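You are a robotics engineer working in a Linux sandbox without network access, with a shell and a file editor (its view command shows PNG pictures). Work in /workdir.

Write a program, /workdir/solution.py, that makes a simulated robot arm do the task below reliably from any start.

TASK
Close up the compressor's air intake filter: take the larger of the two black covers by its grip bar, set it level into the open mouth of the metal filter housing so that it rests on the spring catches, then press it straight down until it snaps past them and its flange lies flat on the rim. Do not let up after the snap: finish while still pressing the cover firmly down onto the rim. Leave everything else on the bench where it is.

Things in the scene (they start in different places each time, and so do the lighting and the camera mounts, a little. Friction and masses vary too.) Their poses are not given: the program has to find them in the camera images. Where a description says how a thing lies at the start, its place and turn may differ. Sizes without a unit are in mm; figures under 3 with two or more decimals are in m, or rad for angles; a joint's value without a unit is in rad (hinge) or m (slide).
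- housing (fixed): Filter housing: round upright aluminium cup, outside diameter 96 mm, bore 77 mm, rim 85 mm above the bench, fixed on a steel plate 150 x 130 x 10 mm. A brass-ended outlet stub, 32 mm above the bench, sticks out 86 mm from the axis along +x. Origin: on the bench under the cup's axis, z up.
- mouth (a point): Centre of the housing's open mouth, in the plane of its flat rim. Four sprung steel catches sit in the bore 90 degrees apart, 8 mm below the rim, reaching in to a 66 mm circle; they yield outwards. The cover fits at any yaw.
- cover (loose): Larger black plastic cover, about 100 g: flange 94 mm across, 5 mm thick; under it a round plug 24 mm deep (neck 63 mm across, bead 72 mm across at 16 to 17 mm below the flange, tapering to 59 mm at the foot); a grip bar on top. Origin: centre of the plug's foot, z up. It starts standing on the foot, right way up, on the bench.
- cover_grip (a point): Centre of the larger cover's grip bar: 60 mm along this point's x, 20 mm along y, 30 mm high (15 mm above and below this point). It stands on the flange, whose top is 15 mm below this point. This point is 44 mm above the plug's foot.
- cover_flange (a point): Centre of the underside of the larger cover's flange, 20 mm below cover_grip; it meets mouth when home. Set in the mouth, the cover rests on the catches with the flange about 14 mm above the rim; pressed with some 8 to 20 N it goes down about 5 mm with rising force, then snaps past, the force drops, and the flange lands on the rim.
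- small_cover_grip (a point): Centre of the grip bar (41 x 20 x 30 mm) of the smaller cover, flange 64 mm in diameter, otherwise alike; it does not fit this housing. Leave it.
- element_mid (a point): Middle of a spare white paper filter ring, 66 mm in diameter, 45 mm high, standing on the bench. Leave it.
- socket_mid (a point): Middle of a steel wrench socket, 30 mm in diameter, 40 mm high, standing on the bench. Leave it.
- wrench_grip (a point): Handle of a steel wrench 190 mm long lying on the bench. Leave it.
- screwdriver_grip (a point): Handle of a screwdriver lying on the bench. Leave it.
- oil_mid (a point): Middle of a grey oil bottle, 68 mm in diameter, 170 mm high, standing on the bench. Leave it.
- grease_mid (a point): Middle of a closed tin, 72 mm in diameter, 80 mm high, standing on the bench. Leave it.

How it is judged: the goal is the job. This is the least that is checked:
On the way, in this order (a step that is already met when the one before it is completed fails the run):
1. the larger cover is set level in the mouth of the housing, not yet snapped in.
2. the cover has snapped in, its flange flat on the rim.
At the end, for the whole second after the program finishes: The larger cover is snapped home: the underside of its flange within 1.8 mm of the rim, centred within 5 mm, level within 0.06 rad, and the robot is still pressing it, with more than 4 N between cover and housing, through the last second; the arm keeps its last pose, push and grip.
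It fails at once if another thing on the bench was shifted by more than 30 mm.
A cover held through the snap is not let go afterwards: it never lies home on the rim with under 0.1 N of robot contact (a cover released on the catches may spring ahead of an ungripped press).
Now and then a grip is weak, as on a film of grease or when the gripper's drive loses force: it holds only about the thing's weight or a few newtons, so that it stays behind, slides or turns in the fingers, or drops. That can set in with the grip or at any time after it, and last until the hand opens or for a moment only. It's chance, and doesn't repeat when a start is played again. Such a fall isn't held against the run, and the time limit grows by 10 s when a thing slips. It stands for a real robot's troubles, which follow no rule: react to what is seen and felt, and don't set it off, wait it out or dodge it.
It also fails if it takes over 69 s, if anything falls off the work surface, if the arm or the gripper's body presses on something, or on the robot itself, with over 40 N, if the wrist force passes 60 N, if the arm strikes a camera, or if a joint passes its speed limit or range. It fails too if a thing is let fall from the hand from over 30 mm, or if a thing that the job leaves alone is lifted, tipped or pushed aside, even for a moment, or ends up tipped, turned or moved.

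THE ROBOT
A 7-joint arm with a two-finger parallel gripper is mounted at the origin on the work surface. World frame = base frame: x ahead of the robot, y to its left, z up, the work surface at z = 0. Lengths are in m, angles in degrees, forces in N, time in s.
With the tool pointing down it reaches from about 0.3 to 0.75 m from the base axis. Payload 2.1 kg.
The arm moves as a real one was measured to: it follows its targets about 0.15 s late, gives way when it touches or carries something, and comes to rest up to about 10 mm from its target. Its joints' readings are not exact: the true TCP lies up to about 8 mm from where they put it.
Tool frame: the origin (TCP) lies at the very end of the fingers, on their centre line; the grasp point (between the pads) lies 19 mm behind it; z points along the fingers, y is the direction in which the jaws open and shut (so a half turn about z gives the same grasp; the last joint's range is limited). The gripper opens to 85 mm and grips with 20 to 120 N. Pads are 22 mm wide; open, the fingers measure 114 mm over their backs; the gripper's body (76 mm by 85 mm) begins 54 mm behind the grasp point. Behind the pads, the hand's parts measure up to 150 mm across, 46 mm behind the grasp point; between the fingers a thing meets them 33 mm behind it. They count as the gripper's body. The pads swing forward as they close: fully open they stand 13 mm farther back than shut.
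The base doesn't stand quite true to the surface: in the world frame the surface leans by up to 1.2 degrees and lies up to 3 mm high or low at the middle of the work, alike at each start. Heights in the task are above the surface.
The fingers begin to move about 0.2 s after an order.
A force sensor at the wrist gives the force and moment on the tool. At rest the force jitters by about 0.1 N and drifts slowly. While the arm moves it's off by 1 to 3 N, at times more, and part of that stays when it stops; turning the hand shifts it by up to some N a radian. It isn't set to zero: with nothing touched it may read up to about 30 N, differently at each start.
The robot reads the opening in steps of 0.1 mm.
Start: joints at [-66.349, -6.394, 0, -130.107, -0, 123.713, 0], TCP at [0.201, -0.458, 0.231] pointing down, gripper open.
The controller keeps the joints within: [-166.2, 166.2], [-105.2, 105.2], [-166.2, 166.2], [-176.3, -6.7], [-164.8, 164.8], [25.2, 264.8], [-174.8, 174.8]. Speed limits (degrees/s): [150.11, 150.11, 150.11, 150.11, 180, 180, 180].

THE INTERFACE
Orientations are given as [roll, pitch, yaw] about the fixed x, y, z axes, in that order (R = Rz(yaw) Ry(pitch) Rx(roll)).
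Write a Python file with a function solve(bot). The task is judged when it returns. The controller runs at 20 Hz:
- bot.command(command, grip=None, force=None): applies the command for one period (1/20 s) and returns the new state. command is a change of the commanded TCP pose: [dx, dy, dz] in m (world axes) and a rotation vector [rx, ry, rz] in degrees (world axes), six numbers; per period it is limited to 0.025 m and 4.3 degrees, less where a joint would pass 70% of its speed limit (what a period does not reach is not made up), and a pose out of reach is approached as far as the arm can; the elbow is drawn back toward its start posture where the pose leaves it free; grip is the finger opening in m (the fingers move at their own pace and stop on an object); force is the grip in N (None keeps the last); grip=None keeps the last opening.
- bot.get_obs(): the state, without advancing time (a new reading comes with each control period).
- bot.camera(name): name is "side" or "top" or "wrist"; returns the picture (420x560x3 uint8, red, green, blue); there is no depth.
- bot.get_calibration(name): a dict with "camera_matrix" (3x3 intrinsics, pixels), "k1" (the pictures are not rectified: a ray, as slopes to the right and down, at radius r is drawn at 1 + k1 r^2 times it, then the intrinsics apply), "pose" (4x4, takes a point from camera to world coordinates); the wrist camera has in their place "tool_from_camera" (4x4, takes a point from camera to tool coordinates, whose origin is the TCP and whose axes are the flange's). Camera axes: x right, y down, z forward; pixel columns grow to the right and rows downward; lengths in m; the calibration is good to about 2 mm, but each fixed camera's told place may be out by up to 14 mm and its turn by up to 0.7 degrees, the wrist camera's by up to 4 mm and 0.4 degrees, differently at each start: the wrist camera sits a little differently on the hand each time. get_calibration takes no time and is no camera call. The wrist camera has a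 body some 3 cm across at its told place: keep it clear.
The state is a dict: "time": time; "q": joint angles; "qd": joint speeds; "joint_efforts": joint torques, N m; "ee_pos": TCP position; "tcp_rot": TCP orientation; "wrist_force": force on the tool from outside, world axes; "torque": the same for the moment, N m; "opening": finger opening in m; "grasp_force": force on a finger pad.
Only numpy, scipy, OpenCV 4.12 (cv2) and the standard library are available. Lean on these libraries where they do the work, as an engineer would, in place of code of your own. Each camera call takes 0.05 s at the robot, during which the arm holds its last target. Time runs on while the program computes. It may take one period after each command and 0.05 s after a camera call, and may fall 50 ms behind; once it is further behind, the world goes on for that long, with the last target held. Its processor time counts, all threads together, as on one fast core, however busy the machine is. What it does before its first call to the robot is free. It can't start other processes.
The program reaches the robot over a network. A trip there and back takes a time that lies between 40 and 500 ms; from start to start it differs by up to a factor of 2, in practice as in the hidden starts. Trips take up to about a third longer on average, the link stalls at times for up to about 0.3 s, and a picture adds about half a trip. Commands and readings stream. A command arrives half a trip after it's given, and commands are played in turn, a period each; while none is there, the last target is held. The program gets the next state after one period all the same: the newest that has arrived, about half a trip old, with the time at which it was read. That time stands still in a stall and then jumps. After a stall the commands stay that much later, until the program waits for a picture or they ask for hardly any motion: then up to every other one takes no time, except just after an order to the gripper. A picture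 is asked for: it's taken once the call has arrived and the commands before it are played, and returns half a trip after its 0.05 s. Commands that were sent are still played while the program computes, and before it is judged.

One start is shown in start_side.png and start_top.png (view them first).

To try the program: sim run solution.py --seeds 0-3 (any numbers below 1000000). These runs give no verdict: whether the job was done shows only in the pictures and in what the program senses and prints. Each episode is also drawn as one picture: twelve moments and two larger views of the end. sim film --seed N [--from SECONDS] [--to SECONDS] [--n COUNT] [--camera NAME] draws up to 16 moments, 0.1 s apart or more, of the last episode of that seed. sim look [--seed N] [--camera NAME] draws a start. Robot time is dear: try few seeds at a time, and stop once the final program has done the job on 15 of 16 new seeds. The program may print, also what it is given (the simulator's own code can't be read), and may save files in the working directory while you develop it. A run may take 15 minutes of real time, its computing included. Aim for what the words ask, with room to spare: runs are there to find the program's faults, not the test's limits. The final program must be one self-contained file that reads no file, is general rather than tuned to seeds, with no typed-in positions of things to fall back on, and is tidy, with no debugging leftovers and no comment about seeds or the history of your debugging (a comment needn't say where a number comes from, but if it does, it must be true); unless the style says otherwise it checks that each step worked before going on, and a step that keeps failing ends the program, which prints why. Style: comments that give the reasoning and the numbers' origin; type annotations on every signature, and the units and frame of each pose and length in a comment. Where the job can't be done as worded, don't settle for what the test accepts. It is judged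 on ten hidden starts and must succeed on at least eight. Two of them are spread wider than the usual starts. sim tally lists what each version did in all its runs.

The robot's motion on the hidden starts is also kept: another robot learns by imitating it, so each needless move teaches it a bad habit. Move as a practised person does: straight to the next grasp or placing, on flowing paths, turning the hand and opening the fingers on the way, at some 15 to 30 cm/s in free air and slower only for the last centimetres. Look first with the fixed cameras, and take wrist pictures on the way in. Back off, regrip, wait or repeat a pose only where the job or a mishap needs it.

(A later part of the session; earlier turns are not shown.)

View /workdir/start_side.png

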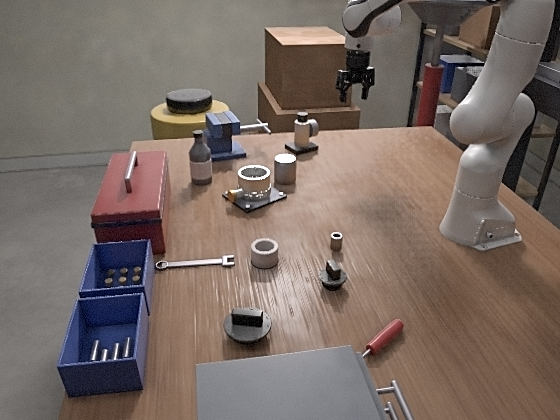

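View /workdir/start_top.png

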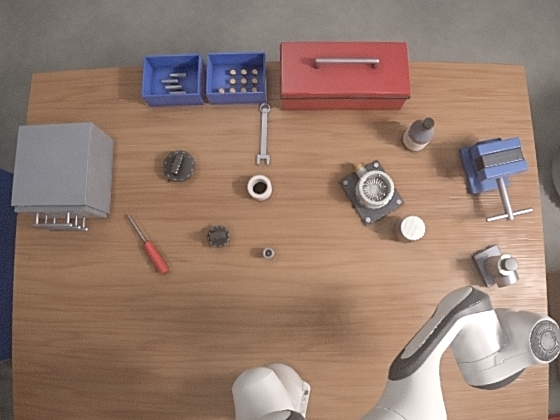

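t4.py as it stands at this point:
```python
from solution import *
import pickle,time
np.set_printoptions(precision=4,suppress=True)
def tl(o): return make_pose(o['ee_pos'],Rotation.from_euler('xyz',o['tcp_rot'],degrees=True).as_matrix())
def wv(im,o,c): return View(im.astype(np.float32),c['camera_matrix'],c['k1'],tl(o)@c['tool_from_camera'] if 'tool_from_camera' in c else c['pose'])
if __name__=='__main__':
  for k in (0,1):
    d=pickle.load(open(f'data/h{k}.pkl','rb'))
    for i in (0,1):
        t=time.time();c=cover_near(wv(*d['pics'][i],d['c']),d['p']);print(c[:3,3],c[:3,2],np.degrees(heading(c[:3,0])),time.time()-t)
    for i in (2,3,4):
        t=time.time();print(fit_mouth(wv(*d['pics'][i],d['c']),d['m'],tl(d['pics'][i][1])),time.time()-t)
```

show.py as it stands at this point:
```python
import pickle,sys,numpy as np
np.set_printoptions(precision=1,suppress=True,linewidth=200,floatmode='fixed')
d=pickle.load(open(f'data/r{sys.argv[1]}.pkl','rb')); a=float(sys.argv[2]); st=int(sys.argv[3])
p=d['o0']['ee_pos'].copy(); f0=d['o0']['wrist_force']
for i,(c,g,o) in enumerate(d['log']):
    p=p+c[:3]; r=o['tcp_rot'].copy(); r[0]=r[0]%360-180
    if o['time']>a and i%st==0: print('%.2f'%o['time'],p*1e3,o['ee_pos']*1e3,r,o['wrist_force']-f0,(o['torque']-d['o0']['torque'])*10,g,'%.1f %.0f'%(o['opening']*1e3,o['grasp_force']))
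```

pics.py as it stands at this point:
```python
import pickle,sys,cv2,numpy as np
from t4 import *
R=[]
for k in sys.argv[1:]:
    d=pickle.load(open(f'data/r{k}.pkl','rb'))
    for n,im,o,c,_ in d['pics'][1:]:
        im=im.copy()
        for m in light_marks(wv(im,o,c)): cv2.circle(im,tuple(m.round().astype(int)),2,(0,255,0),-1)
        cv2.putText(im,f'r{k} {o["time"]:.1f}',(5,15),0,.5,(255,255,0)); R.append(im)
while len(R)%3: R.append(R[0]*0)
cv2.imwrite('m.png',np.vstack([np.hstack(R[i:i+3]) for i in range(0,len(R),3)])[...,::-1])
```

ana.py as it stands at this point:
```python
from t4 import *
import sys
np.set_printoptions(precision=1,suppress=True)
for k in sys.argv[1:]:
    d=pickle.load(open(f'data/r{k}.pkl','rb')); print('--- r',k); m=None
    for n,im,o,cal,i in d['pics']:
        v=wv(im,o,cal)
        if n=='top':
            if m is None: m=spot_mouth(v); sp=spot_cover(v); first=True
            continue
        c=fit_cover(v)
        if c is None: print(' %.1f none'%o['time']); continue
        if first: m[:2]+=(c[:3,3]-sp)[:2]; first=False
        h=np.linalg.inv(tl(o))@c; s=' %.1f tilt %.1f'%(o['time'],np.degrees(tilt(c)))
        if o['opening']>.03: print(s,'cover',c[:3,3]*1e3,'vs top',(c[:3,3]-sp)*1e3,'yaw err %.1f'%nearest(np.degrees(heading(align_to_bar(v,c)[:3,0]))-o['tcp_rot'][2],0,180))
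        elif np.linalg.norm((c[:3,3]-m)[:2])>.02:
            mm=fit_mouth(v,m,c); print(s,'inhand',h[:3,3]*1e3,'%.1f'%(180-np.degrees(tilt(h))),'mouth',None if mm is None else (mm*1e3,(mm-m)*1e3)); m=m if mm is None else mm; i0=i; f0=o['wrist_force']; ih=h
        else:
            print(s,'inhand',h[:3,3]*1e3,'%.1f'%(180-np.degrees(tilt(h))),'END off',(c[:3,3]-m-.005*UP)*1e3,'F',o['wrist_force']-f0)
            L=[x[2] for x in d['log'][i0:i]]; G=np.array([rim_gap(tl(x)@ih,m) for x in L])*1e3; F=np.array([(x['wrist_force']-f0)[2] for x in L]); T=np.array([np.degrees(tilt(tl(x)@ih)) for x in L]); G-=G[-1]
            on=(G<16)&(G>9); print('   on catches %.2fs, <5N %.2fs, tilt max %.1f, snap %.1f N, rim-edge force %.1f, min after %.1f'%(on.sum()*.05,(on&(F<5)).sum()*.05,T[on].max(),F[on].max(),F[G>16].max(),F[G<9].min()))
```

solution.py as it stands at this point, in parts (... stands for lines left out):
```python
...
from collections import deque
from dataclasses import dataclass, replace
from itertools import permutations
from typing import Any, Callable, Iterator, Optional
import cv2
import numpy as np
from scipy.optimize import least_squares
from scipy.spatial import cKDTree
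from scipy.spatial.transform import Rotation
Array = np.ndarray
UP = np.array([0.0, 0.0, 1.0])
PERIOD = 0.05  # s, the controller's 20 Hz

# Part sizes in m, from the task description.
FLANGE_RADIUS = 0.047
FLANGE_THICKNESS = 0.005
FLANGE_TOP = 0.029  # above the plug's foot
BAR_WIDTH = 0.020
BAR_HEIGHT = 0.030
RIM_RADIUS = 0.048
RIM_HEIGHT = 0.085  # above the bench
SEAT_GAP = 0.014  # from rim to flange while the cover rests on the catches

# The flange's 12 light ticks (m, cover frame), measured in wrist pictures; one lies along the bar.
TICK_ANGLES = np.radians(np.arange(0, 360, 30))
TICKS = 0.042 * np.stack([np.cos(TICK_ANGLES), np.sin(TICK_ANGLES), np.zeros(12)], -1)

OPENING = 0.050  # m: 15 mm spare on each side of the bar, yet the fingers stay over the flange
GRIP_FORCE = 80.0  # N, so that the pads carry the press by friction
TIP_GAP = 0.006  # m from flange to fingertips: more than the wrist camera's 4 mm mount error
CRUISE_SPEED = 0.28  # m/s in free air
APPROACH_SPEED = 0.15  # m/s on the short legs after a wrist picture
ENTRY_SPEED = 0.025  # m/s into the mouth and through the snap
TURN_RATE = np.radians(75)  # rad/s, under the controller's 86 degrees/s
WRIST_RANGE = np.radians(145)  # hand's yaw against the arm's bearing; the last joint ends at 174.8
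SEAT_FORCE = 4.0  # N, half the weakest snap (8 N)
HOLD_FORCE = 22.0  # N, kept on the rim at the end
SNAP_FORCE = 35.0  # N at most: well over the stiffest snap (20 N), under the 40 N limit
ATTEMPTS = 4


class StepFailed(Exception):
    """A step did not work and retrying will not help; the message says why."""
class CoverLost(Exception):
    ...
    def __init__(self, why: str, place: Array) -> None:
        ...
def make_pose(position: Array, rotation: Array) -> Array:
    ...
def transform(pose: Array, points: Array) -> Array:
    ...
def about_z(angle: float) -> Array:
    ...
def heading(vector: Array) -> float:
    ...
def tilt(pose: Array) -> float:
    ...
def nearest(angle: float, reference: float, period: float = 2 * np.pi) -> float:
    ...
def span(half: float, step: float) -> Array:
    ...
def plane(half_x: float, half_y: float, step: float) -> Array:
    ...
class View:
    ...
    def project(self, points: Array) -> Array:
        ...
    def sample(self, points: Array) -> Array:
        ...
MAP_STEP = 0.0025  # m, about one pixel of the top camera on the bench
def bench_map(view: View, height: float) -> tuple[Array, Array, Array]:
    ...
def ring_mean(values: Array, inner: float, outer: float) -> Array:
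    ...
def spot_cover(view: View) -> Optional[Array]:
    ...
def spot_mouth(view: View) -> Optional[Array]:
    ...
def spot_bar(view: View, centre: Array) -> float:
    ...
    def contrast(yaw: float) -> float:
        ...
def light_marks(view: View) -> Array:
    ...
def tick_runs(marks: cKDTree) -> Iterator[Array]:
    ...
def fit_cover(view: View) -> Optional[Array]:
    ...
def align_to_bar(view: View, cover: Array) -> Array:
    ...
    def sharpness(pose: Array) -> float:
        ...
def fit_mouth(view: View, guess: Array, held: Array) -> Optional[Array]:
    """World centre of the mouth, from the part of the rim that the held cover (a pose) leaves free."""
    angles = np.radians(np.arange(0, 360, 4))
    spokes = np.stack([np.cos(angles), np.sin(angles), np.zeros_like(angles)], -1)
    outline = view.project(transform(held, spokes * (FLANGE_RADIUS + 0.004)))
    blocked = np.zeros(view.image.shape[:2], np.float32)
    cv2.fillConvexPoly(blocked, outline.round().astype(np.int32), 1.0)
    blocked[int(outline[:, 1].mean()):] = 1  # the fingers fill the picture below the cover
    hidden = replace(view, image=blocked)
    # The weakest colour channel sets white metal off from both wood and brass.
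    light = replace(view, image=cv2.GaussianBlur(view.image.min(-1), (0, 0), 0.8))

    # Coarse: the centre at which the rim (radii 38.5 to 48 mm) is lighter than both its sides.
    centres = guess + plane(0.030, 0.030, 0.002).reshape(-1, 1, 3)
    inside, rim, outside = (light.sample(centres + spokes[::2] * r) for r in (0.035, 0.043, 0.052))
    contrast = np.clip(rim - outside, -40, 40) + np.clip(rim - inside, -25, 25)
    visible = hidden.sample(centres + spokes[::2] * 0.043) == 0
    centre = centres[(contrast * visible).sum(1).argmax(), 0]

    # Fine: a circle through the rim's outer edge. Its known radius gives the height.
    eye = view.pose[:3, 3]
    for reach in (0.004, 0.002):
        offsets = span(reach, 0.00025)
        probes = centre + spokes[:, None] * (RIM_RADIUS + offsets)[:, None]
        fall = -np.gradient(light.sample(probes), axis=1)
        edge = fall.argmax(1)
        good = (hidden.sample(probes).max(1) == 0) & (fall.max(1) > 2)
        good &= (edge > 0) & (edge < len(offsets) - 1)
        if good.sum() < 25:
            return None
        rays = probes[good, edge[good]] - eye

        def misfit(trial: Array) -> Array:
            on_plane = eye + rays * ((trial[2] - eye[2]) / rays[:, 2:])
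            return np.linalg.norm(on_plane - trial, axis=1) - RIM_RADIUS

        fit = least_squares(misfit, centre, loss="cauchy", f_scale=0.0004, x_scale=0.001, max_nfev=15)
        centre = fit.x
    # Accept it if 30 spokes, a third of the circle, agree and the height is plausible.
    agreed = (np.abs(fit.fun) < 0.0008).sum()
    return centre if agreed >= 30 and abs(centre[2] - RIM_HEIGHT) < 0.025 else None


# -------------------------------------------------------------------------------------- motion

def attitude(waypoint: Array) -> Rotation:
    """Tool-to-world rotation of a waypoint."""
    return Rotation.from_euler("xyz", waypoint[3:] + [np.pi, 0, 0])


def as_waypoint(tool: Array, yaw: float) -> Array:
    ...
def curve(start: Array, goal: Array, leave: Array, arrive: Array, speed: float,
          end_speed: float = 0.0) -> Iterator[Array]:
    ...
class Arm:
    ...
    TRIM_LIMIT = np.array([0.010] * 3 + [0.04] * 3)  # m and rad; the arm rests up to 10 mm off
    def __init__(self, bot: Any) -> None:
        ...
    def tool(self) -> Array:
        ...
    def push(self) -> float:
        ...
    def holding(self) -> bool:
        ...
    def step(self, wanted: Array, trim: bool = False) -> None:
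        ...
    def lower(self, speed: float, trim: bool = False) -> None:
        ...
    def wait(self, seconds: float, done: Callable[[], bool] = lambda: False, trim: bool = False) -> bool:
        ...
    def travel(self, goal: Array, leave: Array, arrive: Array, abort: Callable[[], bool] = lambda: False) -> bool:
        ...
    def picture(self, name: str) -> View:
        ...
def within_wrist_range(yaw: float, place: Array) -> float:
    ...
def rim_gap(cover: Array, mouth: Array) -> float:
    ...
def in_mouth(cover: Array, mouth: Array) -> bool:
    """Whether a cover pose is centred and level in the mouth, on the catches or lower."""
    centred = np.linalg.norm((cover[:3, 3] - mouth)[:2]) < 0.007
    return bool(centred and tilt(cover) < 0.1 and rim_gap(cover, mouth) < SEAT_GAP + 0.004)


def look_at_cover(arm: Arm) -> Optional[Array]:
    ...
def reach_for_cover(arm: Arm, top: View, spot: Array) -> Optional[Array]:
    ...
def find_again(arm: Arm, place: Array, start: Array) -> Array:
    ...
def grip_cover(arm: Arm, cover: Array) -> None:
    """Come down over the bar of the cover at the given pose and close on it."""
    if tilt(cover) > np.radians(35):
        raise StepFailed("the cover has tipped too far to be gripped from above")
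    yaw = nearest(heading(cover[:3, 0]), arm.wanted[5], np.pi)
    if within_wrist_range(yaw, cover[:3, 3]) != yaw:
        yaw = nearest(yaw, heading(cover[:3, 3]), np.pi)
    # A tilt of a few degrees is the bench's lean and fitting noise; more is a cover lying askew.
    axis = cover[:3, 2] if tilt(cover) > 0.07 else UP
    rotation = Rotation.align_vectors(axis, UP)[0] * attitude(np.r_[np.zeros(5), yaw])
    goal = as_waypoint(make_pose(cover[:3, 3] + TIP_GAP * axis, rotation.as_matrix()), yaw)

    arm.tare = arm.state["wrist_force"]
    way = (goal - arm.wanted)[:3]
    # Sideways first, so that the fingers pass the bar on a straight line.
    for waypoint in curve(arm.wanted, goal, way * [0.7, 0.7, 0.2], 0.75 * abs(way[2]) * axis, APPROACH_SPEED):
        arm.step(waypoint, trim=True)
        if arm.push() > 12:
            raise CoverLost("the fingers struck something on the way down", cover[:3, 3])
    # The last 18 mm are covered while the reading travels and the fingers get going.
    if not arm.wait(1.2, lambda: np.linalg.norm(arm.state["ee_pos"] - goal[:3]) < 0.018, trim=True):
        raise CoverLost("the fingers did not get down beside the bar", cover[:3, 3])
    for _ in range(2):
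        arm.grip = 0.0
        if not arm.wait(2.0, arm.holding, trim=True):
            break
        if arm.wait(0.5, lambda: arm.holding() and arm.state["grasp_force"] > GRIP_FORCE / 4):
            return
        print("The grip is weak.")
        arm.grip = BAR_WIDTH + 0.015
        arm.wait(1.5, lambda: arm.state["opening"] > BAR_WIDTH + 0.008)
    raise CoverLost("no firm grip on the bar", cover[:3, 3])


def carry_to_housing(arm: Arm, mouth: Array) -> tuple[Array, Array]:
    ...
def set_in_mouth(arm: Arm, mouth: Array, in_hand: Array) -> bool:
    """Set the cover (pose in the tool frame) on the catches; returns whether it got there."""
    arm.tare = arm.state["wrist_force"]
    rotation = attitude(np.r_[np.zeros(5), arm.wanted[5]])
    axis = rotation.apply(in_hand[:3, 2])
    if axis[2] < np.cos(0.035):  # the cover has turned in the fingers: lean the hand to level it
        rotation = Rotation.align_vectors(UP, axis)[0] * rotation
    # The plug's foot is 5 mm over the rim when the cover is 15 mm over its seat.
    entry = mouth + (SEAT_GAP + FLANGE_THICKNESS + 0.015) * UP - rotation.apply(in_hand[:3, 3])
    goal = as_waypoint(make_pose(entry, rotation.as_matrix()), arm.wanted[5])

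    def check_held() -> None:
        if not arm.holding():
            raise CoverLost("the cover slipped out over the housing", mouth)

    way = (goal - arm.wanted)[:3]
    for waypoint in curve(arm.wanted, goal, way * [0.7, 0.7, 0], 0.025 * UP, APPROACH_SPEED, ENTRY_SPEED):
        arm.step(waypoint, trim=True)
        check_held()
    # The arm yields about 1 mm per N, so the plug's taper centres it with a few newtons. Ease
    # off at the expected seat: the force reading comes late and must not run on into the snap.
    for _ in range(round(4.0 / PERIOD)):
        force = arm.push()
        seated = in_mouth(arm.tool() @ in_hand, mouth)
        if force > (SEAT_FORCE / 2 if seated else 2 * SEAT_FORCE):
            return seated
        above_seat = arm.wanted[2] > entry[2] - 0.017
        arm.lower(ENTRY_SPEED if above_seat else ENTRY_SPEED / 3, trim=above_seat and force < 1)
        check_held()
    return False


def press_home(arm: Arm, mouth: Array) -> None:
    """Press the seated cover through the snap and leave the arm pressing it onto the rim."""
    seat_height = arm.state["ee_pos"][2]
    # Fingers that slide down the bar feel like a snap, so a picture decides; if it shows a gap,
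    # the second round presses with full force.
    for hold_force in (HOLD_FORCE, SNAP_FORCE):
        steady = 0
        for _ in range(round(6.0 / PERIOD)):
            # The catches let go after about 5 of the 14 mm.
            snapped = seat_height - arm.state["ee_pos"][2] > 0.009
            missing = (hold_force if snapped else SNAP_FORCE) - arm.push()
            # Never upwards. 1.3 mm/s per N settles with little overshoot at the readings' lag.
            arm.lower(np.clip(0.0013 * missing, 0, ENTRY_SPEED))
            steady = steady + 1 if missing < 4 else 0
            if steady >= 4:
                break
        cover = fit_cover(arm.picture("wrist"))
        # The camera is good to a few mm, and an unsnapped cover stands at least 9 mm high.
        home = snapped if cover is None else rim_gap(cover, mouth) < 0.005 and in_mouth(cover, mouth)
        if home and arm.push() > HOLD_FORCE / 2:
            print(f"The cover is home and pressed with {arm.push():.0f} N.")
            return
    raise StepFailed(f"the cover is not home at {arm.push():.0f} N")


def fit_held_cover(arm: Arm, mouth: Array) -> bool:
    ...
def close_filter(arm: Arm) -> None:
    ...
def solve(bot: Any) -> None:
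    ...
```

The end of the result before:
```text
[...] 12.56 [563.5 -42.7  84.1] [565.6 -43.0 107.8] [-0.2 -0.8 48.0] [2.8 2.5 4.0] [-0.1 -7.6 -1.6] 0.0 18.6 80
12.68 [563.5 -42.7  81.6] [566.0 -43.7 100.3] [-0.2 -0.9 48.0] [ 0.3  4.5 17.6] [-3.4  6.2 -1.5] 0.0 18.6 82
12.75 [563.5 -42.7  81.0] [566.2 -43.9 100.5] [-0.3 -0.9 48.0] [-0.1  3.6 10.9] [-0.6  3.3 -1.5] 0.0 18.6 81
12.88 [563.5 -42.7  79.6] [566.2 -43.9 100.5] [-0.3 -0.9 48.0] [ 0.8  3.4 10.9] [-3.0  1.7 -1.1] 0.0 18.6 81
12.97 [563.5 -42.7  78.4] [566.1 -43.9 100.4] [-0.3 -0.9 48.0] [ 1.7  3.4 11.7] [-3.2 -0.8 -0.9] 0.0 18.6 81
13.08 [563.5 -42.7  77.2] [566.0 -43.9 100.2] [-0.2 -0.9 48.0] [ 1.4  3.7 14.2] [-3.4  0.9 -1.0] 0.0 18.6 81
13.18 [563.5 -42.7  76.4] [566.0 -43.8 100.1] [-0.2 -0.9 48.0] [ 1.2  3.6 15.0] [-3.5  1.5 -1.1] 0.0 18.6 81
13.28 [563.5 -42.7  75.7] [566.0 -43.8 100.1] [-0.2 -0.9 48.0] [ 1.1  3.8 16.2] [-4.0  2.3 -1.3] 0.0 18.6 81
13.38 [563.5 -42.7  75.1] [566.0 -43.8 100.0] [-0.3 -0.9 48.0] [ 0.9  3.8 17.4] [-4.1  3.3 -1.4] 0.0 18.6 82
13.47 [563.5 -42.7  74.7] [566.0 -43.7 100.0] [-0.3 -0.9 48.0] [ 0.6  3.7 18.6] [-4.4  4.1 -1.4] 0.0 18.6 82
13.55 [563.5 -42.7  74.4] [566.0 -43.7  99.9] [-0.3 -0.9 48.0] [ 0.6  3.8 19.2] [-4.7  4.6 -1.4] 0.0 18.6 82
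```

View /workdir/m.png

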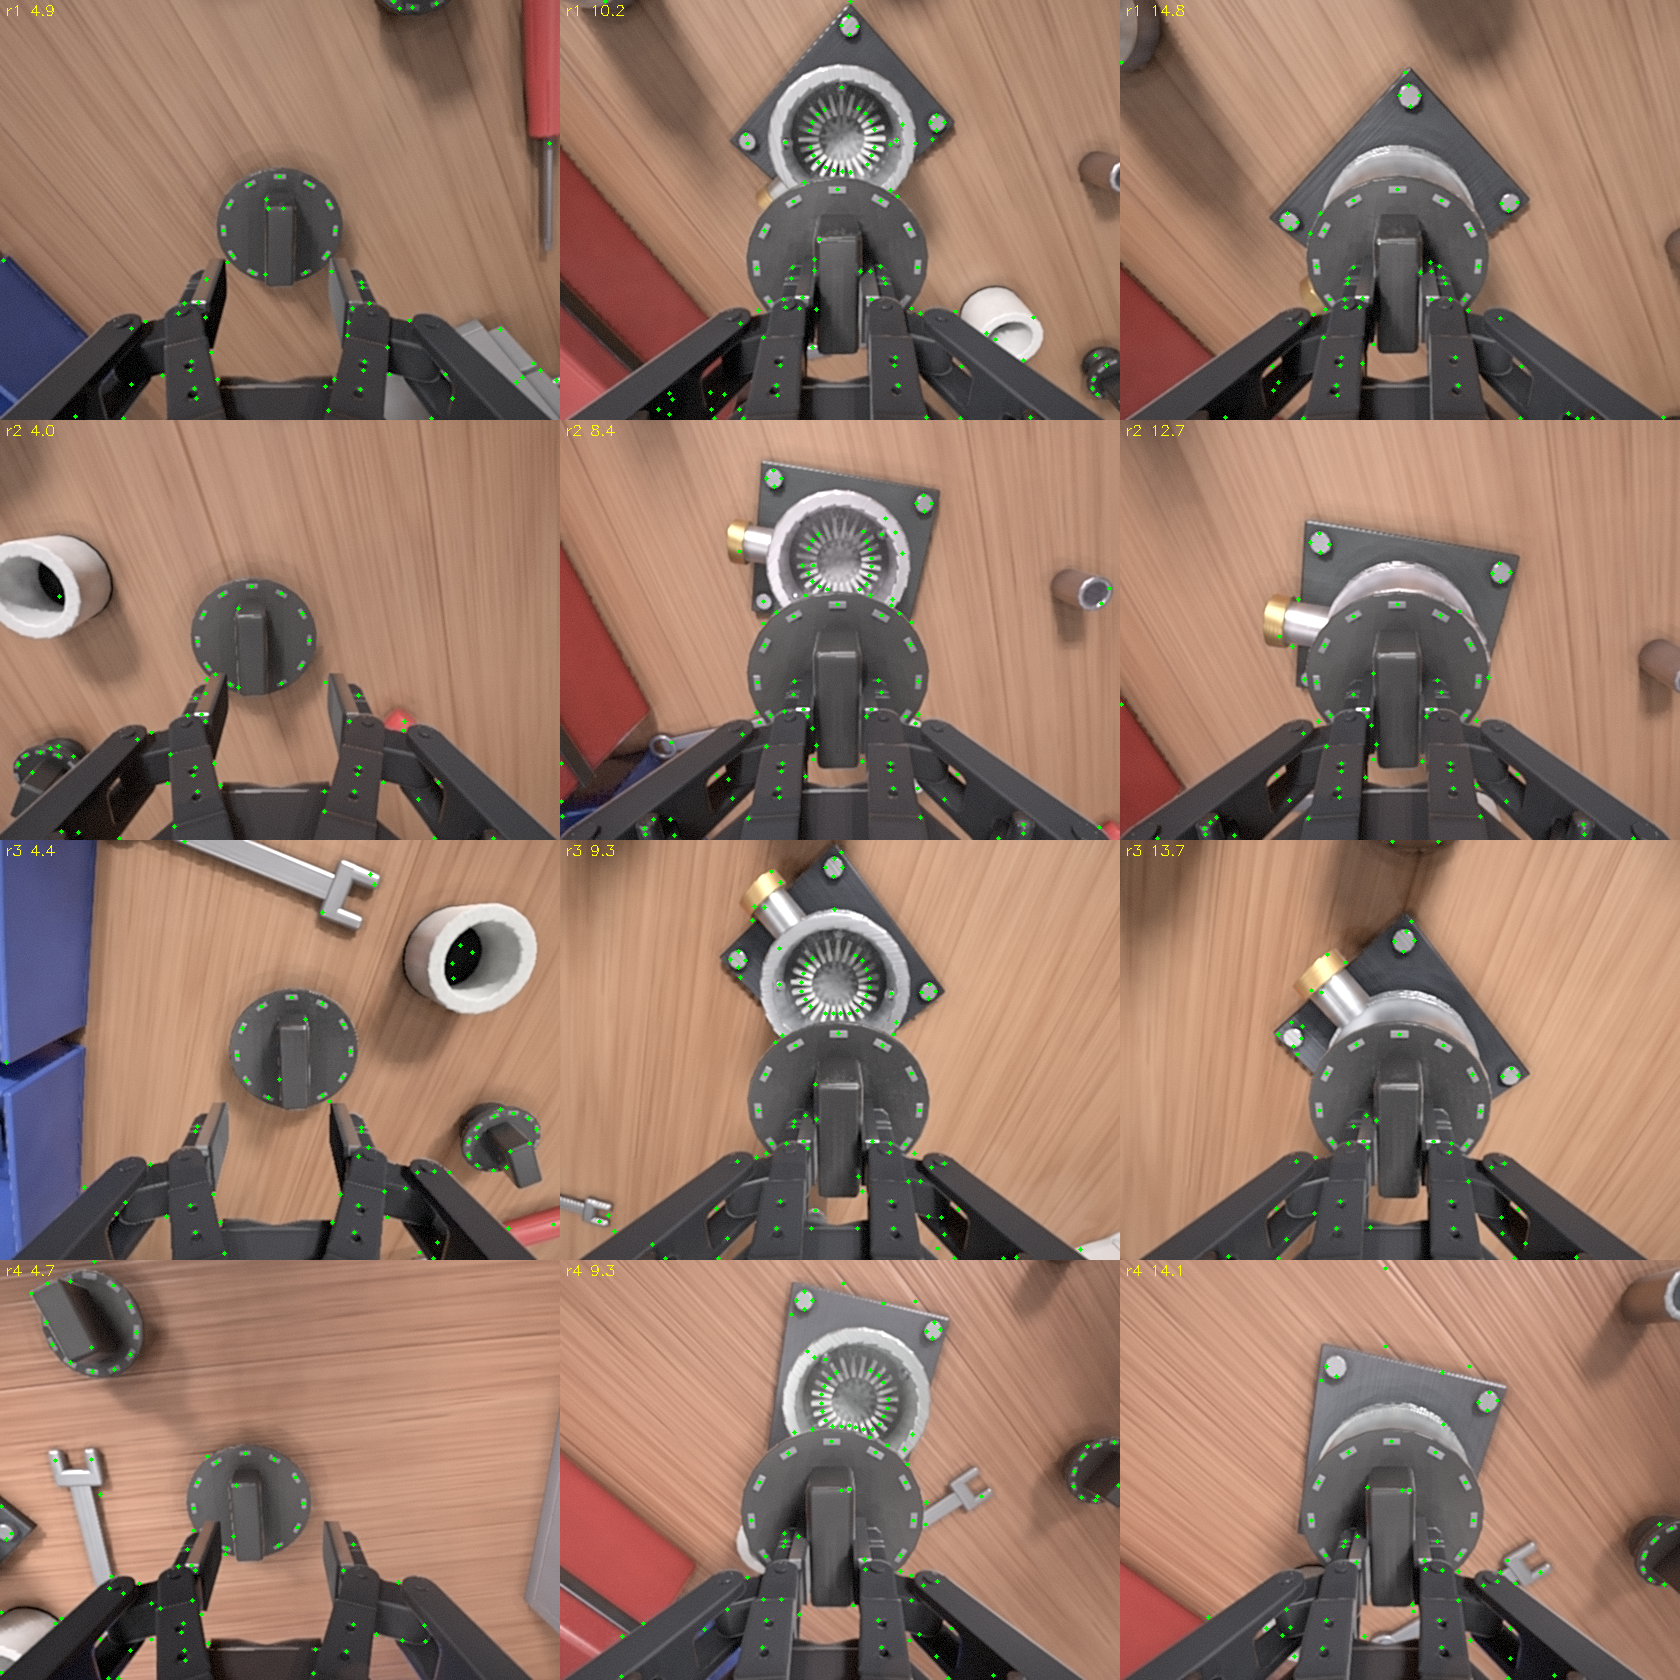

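```bash
cd /workdir; python3 - <<'E'
s=open('solution.py').read()
def rep(a,b):
    global s
    assert s.count(a)==1,a
    s=s.replace(a,b)
rep('RIM_RADIUS = 0.048\n','RIM_RADIUS = 0.048\nBORE_RADIUS = 0.0385\n')
a=s.index("    # Fine: a circle through"); b=s.index("# -------------------------------------------------------------------------------------- motion")
s=s[:a]+'''    # Fine: two circles through the rim's edges. Their known radii give the height.
    eye = view.pose[:3, 3]
    directions = np.r_[spokes, spokes]
    radii = np.repeat([RIM_RADIUS, BORE_RADIUS], len(spokes))
    off_rim = np.repeat([1.0, -1.0], len(spokes))  # the radial direction that leaves the rim
    for reach in (0.004, 0.002):
        offsets = span(reach, 0.00025)
        probes = centre + directions[:, None] * (radii[:, None] + np.outer(off_rim, offsets))[..., None]
        fall = -np.gradient(light.sample(probes), axis=1)
        edge = fall.argmax(1)
        good = (hidden.sample(probes).max(1) == 0) & (fall.max(1) > 2)
        good &= (edge > 0) & (edge < len(offsets) - 1)
        if good.sum() < 40:
            return None
        rays = probes[good, edge[good]] - eye

        def misfit(trial: Array) -> Array:
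            on_plane = eye + rays * ((trial[2] - eye[2]) / rays[:, 2:])
            return np.linalg.norm(on_plane - trial, axis=1) - radii[good]

        fit = least_squares(misfit, centre, loss="cauchy", f_scale=0.0004, x_scale=0.001, max_nfev=15)
        centre = fit.x
    # Accept it if half a circle's worth of edge points agree and the height is plausible.
    agreed = (np.abs(fit.fun) < 0.0008).sum()
    return centre if agreed >= 45 and abs(centre[2] - RIM_HEIGHT) < 0.025 else None


'''+s[b:]
open('solution.py','w').write(s)
open('sol_dbg.py','w').write(s.replace("    return centre if agreed","    print('   agreed',agreed,good[:90].sum(),good[90:].sum(),np.median(fit.fun[radii[good]>.04])*1e3,np.median(fit.fun[radii[good]<.04])*1e3)\n    return centre if agreed"))
E
sed 's/from t4 import \*/from t4 import *\nfrom sol_dbg import fit_mouth/' ana.py > ana2.py; python3 ana2.py 0 1 2 3 4 | grep -E "agreed|END"
```

```text
   agreed 92 62 48 -0.22165529721538194 0.5510750815408832
 18.1 tilt 0.7 inhand [ 2.4 -1.4  5.3] 1.6 END off [-1.3  0.6 -0.2] F [-3.3  1.5 24.7]
   agreed 92 63 60 -0.258739538948248 0.7845383193765474
 14.8 tilt 1.0 inhand [1.4 0.2 4.2] 2.1 END off [ 0.1 -0.2  0.6] F [-2.3  1.1 24.5]
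   agreed 84 58 53 -0.20225306192502707 0.7767067514136208
 12.7 tilt 1.1 inhand [-0.7  0.2  5.2] 1.7 END off [2.  0.9 0.7] F [-4.4  1.  21.6]
   agreed 83 60 50 -0.0021360281292140404 0.14336515512598097
 13.7 tilt 1.1 inhand [ 3.7 -0.9  3.7] 1.5 END off [ 1.   1.1 -0.1] F [-3.9  2.7 26.3]
   agreed 75 61 51 -0.1988845389633634 0.9285212099393245
 14.1 tilt 1.4 inhand [-2.   2.7  4.5] 0.5 END off [-1.2  0.6  3.4] F [ 0.4  1.  22.6]
```

```bash
cd /workdir; python3 - <<'E'
s=open('solution.py').read()
def rep(a,b):
    global s
    assert s.count(a)==1,a
    s=s.replace(a,b)
rep('BORE_RADIUS = 0.0385\n','')
rep('''# The flange's 12 light''','''BORE_RADIUS = 0.039  # m: in wrist pictures the bore's edge shows a little outside its 38.5 mm

# The flange's 12 light''')
rep("FLANGE_TOP = 0.029  # above the plug's foot\n","PLUG_DEPTH = 0.024\nFLANGE_TOP = PLUG_DEPTH + FLANGE_THICKNESS  # above the plug's foot\n")
rep("    return bool(centred and tilt(cover) < 0.1 and rim_gap(cover, mouth) < SEAT_GAP + 0.004)",
"    # Standing on the rim it would be 10 mm over its seat; the height is measured to about 4 mm.\n    return bool(centred and tilt(cover) < 0.1 and rim_gap(cover, mouth) < SEAT_GAP + 0.006)")
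a=s.index("    # The plug's foot is 5 mm over"); b=s.index("def press_home")
s=s[:a]+'''    # The sideways move ends with the plug's foot 16 mm over the rim: the arm overshoots by some
    # 5 mm, and the slow way down from there gives the trim time to take that out.
    seat = mouth + (SEAT_GAP + FLANGE_THICKNESS) * UP - rotation.apply(in_hand[:3, 3])
    entry = seat + (PLUG_DEPTH - SEAT_GAP + 0.016) * UP
    goal = as_waypoint(make_pose(entry, rotation.as_matrix()), arm.wanted[5])

    def check_held() -> None:
        if not arm.holding():
            raise CoverLost("the cover slipped out over the housing", mouth)

    way = (goal - arm.wanted)[:3]
    for waypoint in curve(arm.wanted, goal, way * [0.6, 0.6, 0.3], 0.015 * UP, APPROACH_SPEED, ENTRY_SPEED):
        arm.step(waypoint, trim=True)
        check_held()
    for tick in range(round(6.0 / PERIOD)):
        force, cover = arm.push(), arm.tool() @ in_hand
        seated = in_mouth(cover, mouth)
        if force > (SEAT_FORCE if seated else 2 * SEAT_FORCE):
            return seated
        to_go = arm.wanted[2] - seat[2]
        off_centre = np.linalg.norm((transform(cover, -FLANGE_TOP * UP) - mouth)[:2])
        if to_go < -0.002:
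            # Ease off past the expected seat: the force is read late and must not run on to the snap.
            speed = ENTRY_SPEED / 2
        elif to_go < PLUG_DEPTH - SEAT_GAP + 0.002 and force < 1 and tick * PERIOD < 2.5:
            # The foot has 9 mm of play in the bore and its taper centres the yielding arm, but
            # the entry slows from 3 mm off centre and waits at 6 mm.
            speed = ENTRY_SPEED * np.clip((0.006 - off_centre) / 0.003, 0, 1)
        else:
            speed = ENTRY_SPEED
        arm.lower(speed, trim=to_go > -0.002 and force < 1)
        check_held()
    return False


'''+s[b:]
rep("SEAT_FORCE = 4.0  # N, half the weakest snap (8 N)","SEAT_FORCE = 3.0  # N, well under the weakest snap (8 N)")
rep("force > (SEAT_FORCE if seated else 2 * SEAT_FORCE)","force > (SEAT_FORCE if seated else JAM_FORCE)")
rep("HOLD_FORCE =","JAM_FORCE = 10.0  # N: the hand has met something it should not have\nHOLD_FORCE =")
rep("arm.push() > 12:","arm.push() > JAM_FORCE:")
rep("rim_gap(cover, mouth) < 0.005 and","rim_gap(cover, mouth) < 0.006 and")
rep("APPROACH_SPEED = 0.15","APPROACH_SPEED = 0.14")
open('solution.py','w').write(s)
E
cat solution.py wrap.py > dev.py; sim run dev.py --seeds 5-8 | grep -v drawn; python3 ana.py 5 6 7 8
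```

```text
seed 5: ran (15.88 s, 0.36 s of it while the program computed)
  peaks (forces smoothed over 0.04 s; joint_speed as a share of its limit): {'wrist_N': 23.02, 'joint_speed': 0.26}
  printed:
    The cover is home and pressed with 23 N.
    rec 8
seed 6: ran (16.55 s, 0.26 s of it while the program computed)
  peaks (forces smoothed over 0.04 s; joint_speed as a share of its limit): {'wrist_N': 31.23, 'joint_speed': 0.28}
  printed:
    The cover is home and pressed with 30 N.
    rec 7
seed 7: ran (15.72 s, 0.28 s of it while the program computed)
  peaks (forces smoothed over 0.04 s; joint_speed as a share of its limit): {'wrist_N': 26.48, 'joint_speed': 0.31}
  printed:
    The cover is home and pressed with 27 N.
    rec 6
seed 8: ran (15.35 s, 0.3 s of it while the program computed)
  peaks (forces smoothed over 0.04 s; joint_speed as a share of its limit): {'wrist_N': 27.86, 'joint_speed': 0.25}
  printed:
    The cover is home and pressed with 27 N.
    rec 5
4 run
--- r 5
 4.2 tilt 0.6 cover [453.2 174.   30.2] vs top [5.7 9.  1.2] yaw err 3.1
 8.4 tilt 1.6 inhand [1.  1.5 5.6] 0.2 mouth (array([ 497.4, -113.7,   91.5]), array([-0.9, -2.8,  6.5]))
 13.9 tilt 0.8 inhand [0.7 1.5 5.6] 1.3 END off [ 2.   0.5 -1.2] F [-4.1  1.2 26.6]
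   on catches 1.35s, <5N 0.50s, tilt max 0.4, snap 16.5 N, rim-edge force 1.6, min after 1.4
--- r 6
 4.6 tilt 1.5 cover [683.5 244.9  29.9] vs top [13.5  2.4  0.9] yaw err 2.4
 8.9 tilt 1.2 inhand [3.5 1.4 7. ] 0.9 mouth (array([ 584.9, -113.1,   90.9]), array([-6.1, -0.5,  5.9]))
 14.3 tilt 0.8 inhand [3.3 0.6 6.3] 1.4 END off [ 0.6  1.1 -1.1] F [-6.1  1.3 26.6]
   on catches 1.50s, <5N 0.50s, tilt max 1.5, snap 20.8 N, rim-edge force 2.1, min after 2.3
--- r 7
 4.7 tilt 0.3 cover [421.2 259.1  31.6] vs top [8.7 9.1 2.6] yaw err 7.0
 9.6 tilt 1.4 inhand [ 3.2 -1.3  3.9] 0.9 mouth (array([ 444.2, -147.7,   93.6]), array([-4.5, -6.8,  8.6]))
 15.0 tilt 1.3 inhand [ 3.1 -1.4  3.9] 1.5 END off [ 0.8  0.8 -0.3] F [-9.4  2.7 29.5]
   on catches 0.85s, <5N 0.05s, tilt max 0.7, snap 16.4 N, rim-edge force 5.8, min after 1.1
--- r 8
 4.4 tilt 0.7 cover [395.  243.   27.2] vs top [ 2.5  0.5 -1.8] yaw err 1.5
 9.2 tilt 1.2 inhand [ 2.4 -1.2  5.6] 0.1 mouth (array([ 594.5, -193.6,   88.2]), array([ 7. , -6.6,  3.2]))
 14.4 tilt 4.3 inhand [ 1.5 -1.2  4.2] 3.1 END off [ 1.  -1.2  3.5] F [-5.2 -0.1 22.9]
   on catches 1.10s, <5N 0.75s, tilt max 1.8, snap 9.5 N, rim-edge force 1.7, min after 2.5
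```

```bash
cd /workdir; python3 show.py 8 10.5 3; echo; python3 show.py 7 9.5 2; python3 pics.py 7 8; python3 -c "
import cv2
m=cv2.imread('m.png'); cv2.imwrite('m.png',cv2.resize(m[420+130:420+370,560+130:],None,fx=2,fy=2))"
```

View /workdir/m.png

```text
10.51 [ 598.1 -194.8  135.1] [ 589.1 -194.2  148.9] [  0.0   0.9 113.9] [ 0.4 -2.4 -0.5] [-1.4 -0.8  5.3] 0.0 19.8 15
10.65 [ 598.3 -194.5  131.3] [ 593.6 -198.6  140.2] [  0.3   0.5 114.0] [ 0.7 -1.8 -1.6] [-1.3 -0.9  5.3] 0.0 19.8 15
10.79 [ 598.6 -194.0  127.6] [ 595.5 -197.2  135.2] [  0.5   0.2 114.2] [ 1.0 -1.6 -1.3] [-0.8 -0.7  5.4] 0.0 19.8 15
10.96 [ 598.8 -193.7  123.8] [ 595.6 -196.4  133.0] [  0.5  -0.1 114.3] [ 0.7 -1.6 -0.5] [-0.9 -0.7  5.5] 0.0 19.8 15
11.12 [ 599.1 -193.5  120.1] [ 594.6 -196.1  129.8] [  0.6  -0.4 114.3] [ 1.0 -1.9 -0.6] [-1.1 -0.8  5.3] 0.0 19.8 15
11.26 [ 599.5 -193.5  116.4] [ 593.8 -194.8  126.1] [  0.7  -0.7 114.4] [ 0.5 -1.5 -0.9] [-1.1 -0.9  5.5] 0.0 19.8 15
11.42 [ 600.0 -193.6  113.6] [ 592.9 -193.8  122.3] [  0.9  -1.1 114.4] [ 0.7 -1.6 -0.8] [-1.2 -1.0  5.5] 0.0 19.8 15
11.56 [ 600.8 -193.9  112.7] [ 592.0 -193.1  119.1] [  1.0  -1.3 114.4] [ 0.7 -1.8 -0.8] [-1.3 -1.0  5.6] 0.0 19.8 15
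11.70 [ 601.0 -194.0  110.2] [ 592.7 -193.0  117.7] [  1.0  -1.4 114.4] [ 1.7 -2.1  0.9] [-2.0 -3.3  5.4] 0.0 19.8 15
11.84 [ 601.0 -194.0  108.3] [ 593.9 -193.0  116.4] [  0.8  -1.4 114.4] [ 1.7 -2.4  0.9] [-2.3 -3.4  5.4] 0.0 19.8 15
11.99 [ 601.0 -194.0  106.5] [ 595.0 -193.2  115.3] [  0.6  -1.3 114.4] [ 1.5 -2.1  0.1] [-2.2 -2.7  5.3] 0.0 19.8 14
12.16 [ 601.0 -194.0  104.6] [ 595.2 -193.0  112.6] [  0.5  -1.4 114.4] [ 1.2 -2.0  1.5] [-1.4 -1.8  5.4] 0.0 19.8 15
12.31 [ 601.0 -194.0  102.7] [ 595.2 -192.5  111.2] [  0.5  -1.5 114.4] [ 0.5 -1.9  3.1] [-1.7  0.2  5.5] 0.0 19.8 15
12.45 [ 601.0 -194.0   99.0] [ 595.2 -192.5  111.1] [  0.4  -1.6 114.3] [ 0.4 -2.1  3.3] [-1.8  0.3  5.5] 0.0 19.8 15
12.61 [ 601.0 -194.0   95.2] [ 595.3 -192.5  110.8] [  0.4  -1.6 114.3] [-0.0 -2.0  5.0] [-1.7  1.2  5.4] 0.0 19.8 15
12.77 [ 601.0 -194.0   91.5] [ 595.5 -192.6  110.4] [  0.3  -1.7 114.3] [-0.4 -2.2  7.5] [-1.3  2.5  5.6] 0.0 19.8 15
12.89 [ 601.0 -194.0   87.7] [ 595.7 -192.8  109.8] [  0.2  -1.7 114.2] [-0.8 -2.4  9.6] [-1.5  3.8  5.4] 0.0 19.8 15
13.07 [ 601.0 -194.0   84.0] [ 596.2 -194.0  107.9] [  0.1  -1.6 114.1] [ 0.2 -3.1  7.7] [-2.1 -0.5  4.9] 0.0 18.8 86
13.20 [ 601.0 -194.0   80.2] [ 596.1 -194.9  101.6] [  0.1  -1.7 114.1] [-4.1 -1.7 19.6] [-10.8  12.3   5.8] 0.0 18.8 85
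13.32 [ 601.0 -194.0   78.8] [ 596.8 -195.0  101.6] [  0.1  -1.5 114.2] [-2.3 -2.4 11.8] [-10.9   6.8   4.9] 0.0 18.8 84
13.52 [ 601.0 -194.0   77.3] [ 596.9 -195.0  101.3] [  0.1  -1.4 114.3] [-3.8 -1.8 17.0] [-9.7 10.0  5.4] 0.0 18.8 85
13.65 [ 601.0 -194.0   76.6] [ 597.0 -195.2  101.2] [  0.1  -1.3 114.4] [-2.7 -2.9 16.5] [-13.5   7.4   5.7] 0.0 18.8 84
13.80 [ 601.0 -194.0   76.0] [ 597.4 -195.7  101.0] [  0.0  -1.2 114.5] [-3.7 -1.9 19.3] [-10.6  10.3   5.2] 0.0 18.8 85

9.77 [ 419.0 -101.0  159.9] [419.5 -97.6 157.7] [ -0.9   0.1 126.9] [-0.8 -2.5 -1.0] [-2.1 -0.1  5.6] 0.0 18.6 79
9.88 [ 419.6 -102.6  159.9] [419.5 -97.7 157.7] [ -0.9   0.1 126.9] [-0.7 -2.5 -1.0] [-2.1 -0.0  5.5] 0.0 18.6 79
9.96 [ 422.0 -107.1  159.5] [419.5 -97.7 157.7] [ -0.9   0.1 126.9] [-0.9 -2.4 -1.0] [-2.0  0.0  5.7] 0.0 18.6 79
10.07 [ 426.4 -114.9  158.5] [419.5 -97.6 157.7] [ -0.9   0.1 126.9] [-0.7 -2.4 -0.9] [-2.0  0.0  5.6] 0.0 18.6 79
10.17 [ 432.5 -125.4  157.2] [419.5 -97.7 157.6] [ -0.9   0.1 126.9] [-0.8 -2.3 -0.9] [-2.0 -0.0  5.7] 0.0 18.6 79
10.22 [ 438.9 -136.5  155.6] [419.5 -97.8 157.7] [ -0.9   0.1 126.9] [-0.8 -2.5 -0.8] [-1.9 -0.0  5.6] 0.0 18.6 79
10.37 [ 444.3 -145.9  152.8] [419.8 -99.8 158.3] [ -0.9   0.2 127.0] [-1.3 -1.8 -1.2] [-1.5  0.4  5.6] 0.0 18.6 79
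10.47 [ 447.1 -151.0  148.3] [ 421.7 -105.2  159.3] [ -0.9   0.4 127.1] [-1.1 -1.3 -0.6] [-1.3  0.3  5.7] 0.0 18.6 79
10.48 [ 447.8 -152.2  145.1] [ 421.9 -105.8  159.3] [ -0.9   0.4 127.1] [-1.2 -1.1 -1.0] [-1.3  0.3  5.5] 0.0 18.6 79
10.68 [ 448.3 -152.9  142.7] [ 428.7 -121.9  158.7] [ -0.6   0.7 127.3] [-0.8 -2.7 -1.3] [-1.6  0.4  5.6] 0.0 18.6 79
10.78 [ 448.7 -153.2  139.9] [ 433.7 -131.7  157.6] [ -0.2   0.9 127.4] [-0.9 -2.8 -1.3] [-1.5  0.2  5.6] 0.0 18.6 79
10.87 [ 449.3 -153.5  137.1] [ 438.4 -141.7  155.7] [  0.2   1.0 127.6] [-0.5 -3.0 -0.4] [-2.1 -0.3  5.6] 0.0 18.6 79
10.97 [ 449.9 -153.6  134.2] [ 441.7 -149.9  151.3] [  0.7   0.9 127.7] [-0.7 -3.4 -0.4] [-2.3 -0.5  5.6] 0.0 18.6 79
11.02 [ 450.4 -153.5  131.3] [ 442.2 -151.6  149.0] [  0.9   0.7 127.7] [-0.9 -2.8 -0.5] [-2.2 -0.5  5.6] 0.0 18.6 79
11.10 [ 451.0 -153.2  128.3] [ 442.8 -153.2  144.8] [  1.3   0.4 127.8] [-1.1 -2.8 -0.9] [-1.9 -0.4  5.6] 0.0 18.6 79
11.28 [ 451.5 -152.8  125.7] [ 443.5 -152.5  139.7] [  1.7   0.0 128.0] [-0.9 -2.6 -0.6] [-1.4 -0.7  5.5] 0.0 18.6 79
11.38 [ 451.9 -152.4  125.4] [ 443.5 -152.4  138.0] [  1.8  -0.2 128.1] [-0.8 -2.4 -0.8] [-1.4 -0.6  5.4] 0.0 18.6 79
11.45 [ 452.4 -152.1  125.1] [ 443.1 -152.6  136.5] [  1.8  -0.4 128.1] [-0.8 -2.4 -0.5] [-1.5 -0.6  5.6] 0.0 18.6 79
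11.57 [ 452.9 -151.7  124.9] [ 442.6 -152.6  133.6] [  1.9  -0.7 128.1] [-0.9 -2.7 -0.6] [-1.8 -0.6  5.6] 0.0 18.6 79
11.66 [ 453.4 -151.3  124.8] [ 442.4 -152.3  131.0] [  2.0  -1.0 128.1] [-0.5 -2.9 -0.7] [-1.7 -0.7  5.4] 0.0 18.6 79
11.76 [ 454.0 -151.0  124.7] [ 443.0 -151.8  128.0] [  1.9  -1.1 128.0] [-0.4 -2.3 -0.6] [-1.7 -0.8  5.6] 0.0 18.6 79
11.86 [ 454.5 -150.8  124.3] [ 443.6 -151.3  125.8] [  1.8  -1.1 128.0] [-0.6 -2.6 -0.8] [-1.7 -0.7  5.5] 0.0 18.6 79
11.96 [ 454.9 -150.6  123.4] [ 444.4 -151.1  125.1] [  1.7  -1.1 128.0] [-0.8 -2.8 -1.0] [-1.7 -0.6  5.5] 0.0 18.6 79
12.07 [ 455.2 -150.4  121.7] [ 445.2 -150.8  125.2] [  1.5  -1.1 127.9] [-1.0 -2.6 -0.7] [-1.9 -0.5  5.5] 0.0 18.6 79
12.18 [ 455.4 -150.2  119.2] [ 445.9 -150.6  125.4] [  1.4  -1.0 127.9] [-0.8 -2.5 -0.8] [-1.8 -0.5  5.4] 0.0 18.6 79
12.22 [ 455.5 -150.1  116.7] [ 446.3 -150.4  125.4] [  1.3  -1.0 127.8] [-0.9 -2.5 -0.8] [-2.0 -0.5  5.5] 0.0 18.6 79
12.22 [ 455.6 -150.0  114.2] [ 446.3 -150.4  125.4] [  1.3  -1.0 127.8] [-0.9 -2.5 -0.8] [-2.0 -0.5  5.5] 0.0 18.6 79
12.47 [ 455.6 -149.9  111.7] [ 448.4 -150.0  125.4] [  1.0  -0.8 127.8] [-0.9 -2.4 -0.7] [-1.8 -0.4  5.5] 0.0 18.6 79
12.57 [ 455.6 -149.9  110.5] [ 449.2 -150.0  124.4] [  0.9  -0.7 127.7] [-0.8 -2.5 -0.5] [-1.8 -0.6  5.6] 0.0 18.6 79
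12.67 [ 455.6 -149.9  109.2] [ 449.6 -150.0  122.4] [  0.9  -0.6 127.7] [-1.1 -2.8 -0.6] [-1.8 -0.5  5.4] 0.0 18.6 79
12.77 [ 455.6 -149.9  107.4] [ 449.1 -149.3  120.7] [  0.8  -0.7 127.6] [-3.6 -1.6  4.5] [0.6 6.7 5.3] 0.0 18.6 80
12.87 [ 455.6 -149.9  104.9] [ 448.6 -149.0  119.6] [  0.7  -0.6 127.6] [-2.4 -2.1  0.0] [-1.2  2.9  5.6] 0.0 18.6 79
12.97 [ 455.6 -149.9  102.4] [ 448.2 -148.5  116.3] [  0.6  -0.6 127.5] [-4.3 -0.7  7.3] [3.4 9.3 6.3] 0.0 18.6 80
13.03 [ 455.6 -149.9   99.9] [ 448.1 -148.5  115.6] [  0.5  -0.5 127.6] [-3.7 -1.5  4.7] [2.2 7.5 6.3] 0.0 18.6 80
13.17 [ 455.6 -149.9   97.4] [ 447.7 -148.6  115.2] [  0.5  -0.5 127.6] [-4.6 -1.1  7.2] [ 2.1 11.7  5.8] 0.0 18.6 80
13.28 [ 455.6 -149.9   94.9] [ 447.6 -148.4  115.1] [  0.5  -0.6 127.6] [-4.9 -1.3  8.6] [ 2.1 12.0  5.5] 0.0 18.6 80
13.36 [ 455.6 -149.9   92.4] [ 447.6 -148.4  115.0] [  0.5  -0.6 127.5] [-5.5 -1.0 11.3] [ 2.8 14.0  5.3] 0.0 18.6 80
13.47 [ 455.6 -149.9   89.9] [ 447.6 -148.3  114.8] [  0.4  -0.5 127.5] [-6.2 -0.9 13.9] [ 3.3 16.0  5.7] 0.0 18.6 81
13.56 [ 455.6 -149.9   87.4] [ 447.6 -148.2  114.5] [  0.4  -0.5 127.5] [-5.6 -0.9 14.1] [ 3.6 14.9  6.0] 0.0 18.6 81
13.66 [ 455.6 -149.9   84.9] [ 447.8 -148.1  114.0] [  0.3  -0.4 127.5] [-5.7 -0.9 15.1] [ 4.3 14.3  5.9] 0.0 18.6 81
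13.78 [ 455.6 -149.9   82.4] [ 448.1 -147.7  111.3] [  0.1  -0.3 127.5] [-1.5 -3.1  4.0] [-4.9  2.3  5.5] 0.0 18.6 79
13.87 [ 455.6 -149.9   80.1] [ 447.7 -148.6  103.2] [  0.2  -0.2 127.5] [-0.6 -3.1  0.2] [-1.8 -0.1  5.5] 0.0 18.6 79
13.97 [ 455.6 -149.9   78.5] [ 448.2 -148.7  102.6] [  0.2  -0.2 127.5] [-6.9 -1.3 14.4] [-4.8 18.8  6.1] 0.0 18.6 81
14.07 [ 455.6 -149.9   77.6] [ 448.2 -148.7  102.6] [  0.2  -0.2 127.5] [-6.8 -1.0 16.0] [-3.8 18.7  6.0] 0.0 18.6 81
14.12 [ 455.6 -149.9   77.0] [ 448.1 -148.7  102.6] [  0.2  -0.2 127.5] [-6.5 -0.9 16.5] [-4.1 18.2  6.0] 0.0 18.6 81
14.20 [ 455.6 -149.9   76.4] [ 448.0 -148.7  102.5] [  0.2  -0.2 127.5] [-7.1 -0.6 18.9] [-3.8 20.2  6.0] 0.0 18.6 82
14.38 [ 455.6 -149.9   76.3] [ 448.1 -148.6  102.3] [  0.1  -0.2 127.5] [-8.7 -0.2 24.0] [-3.5 24.9  6.0] 0.0 18.6 82
```

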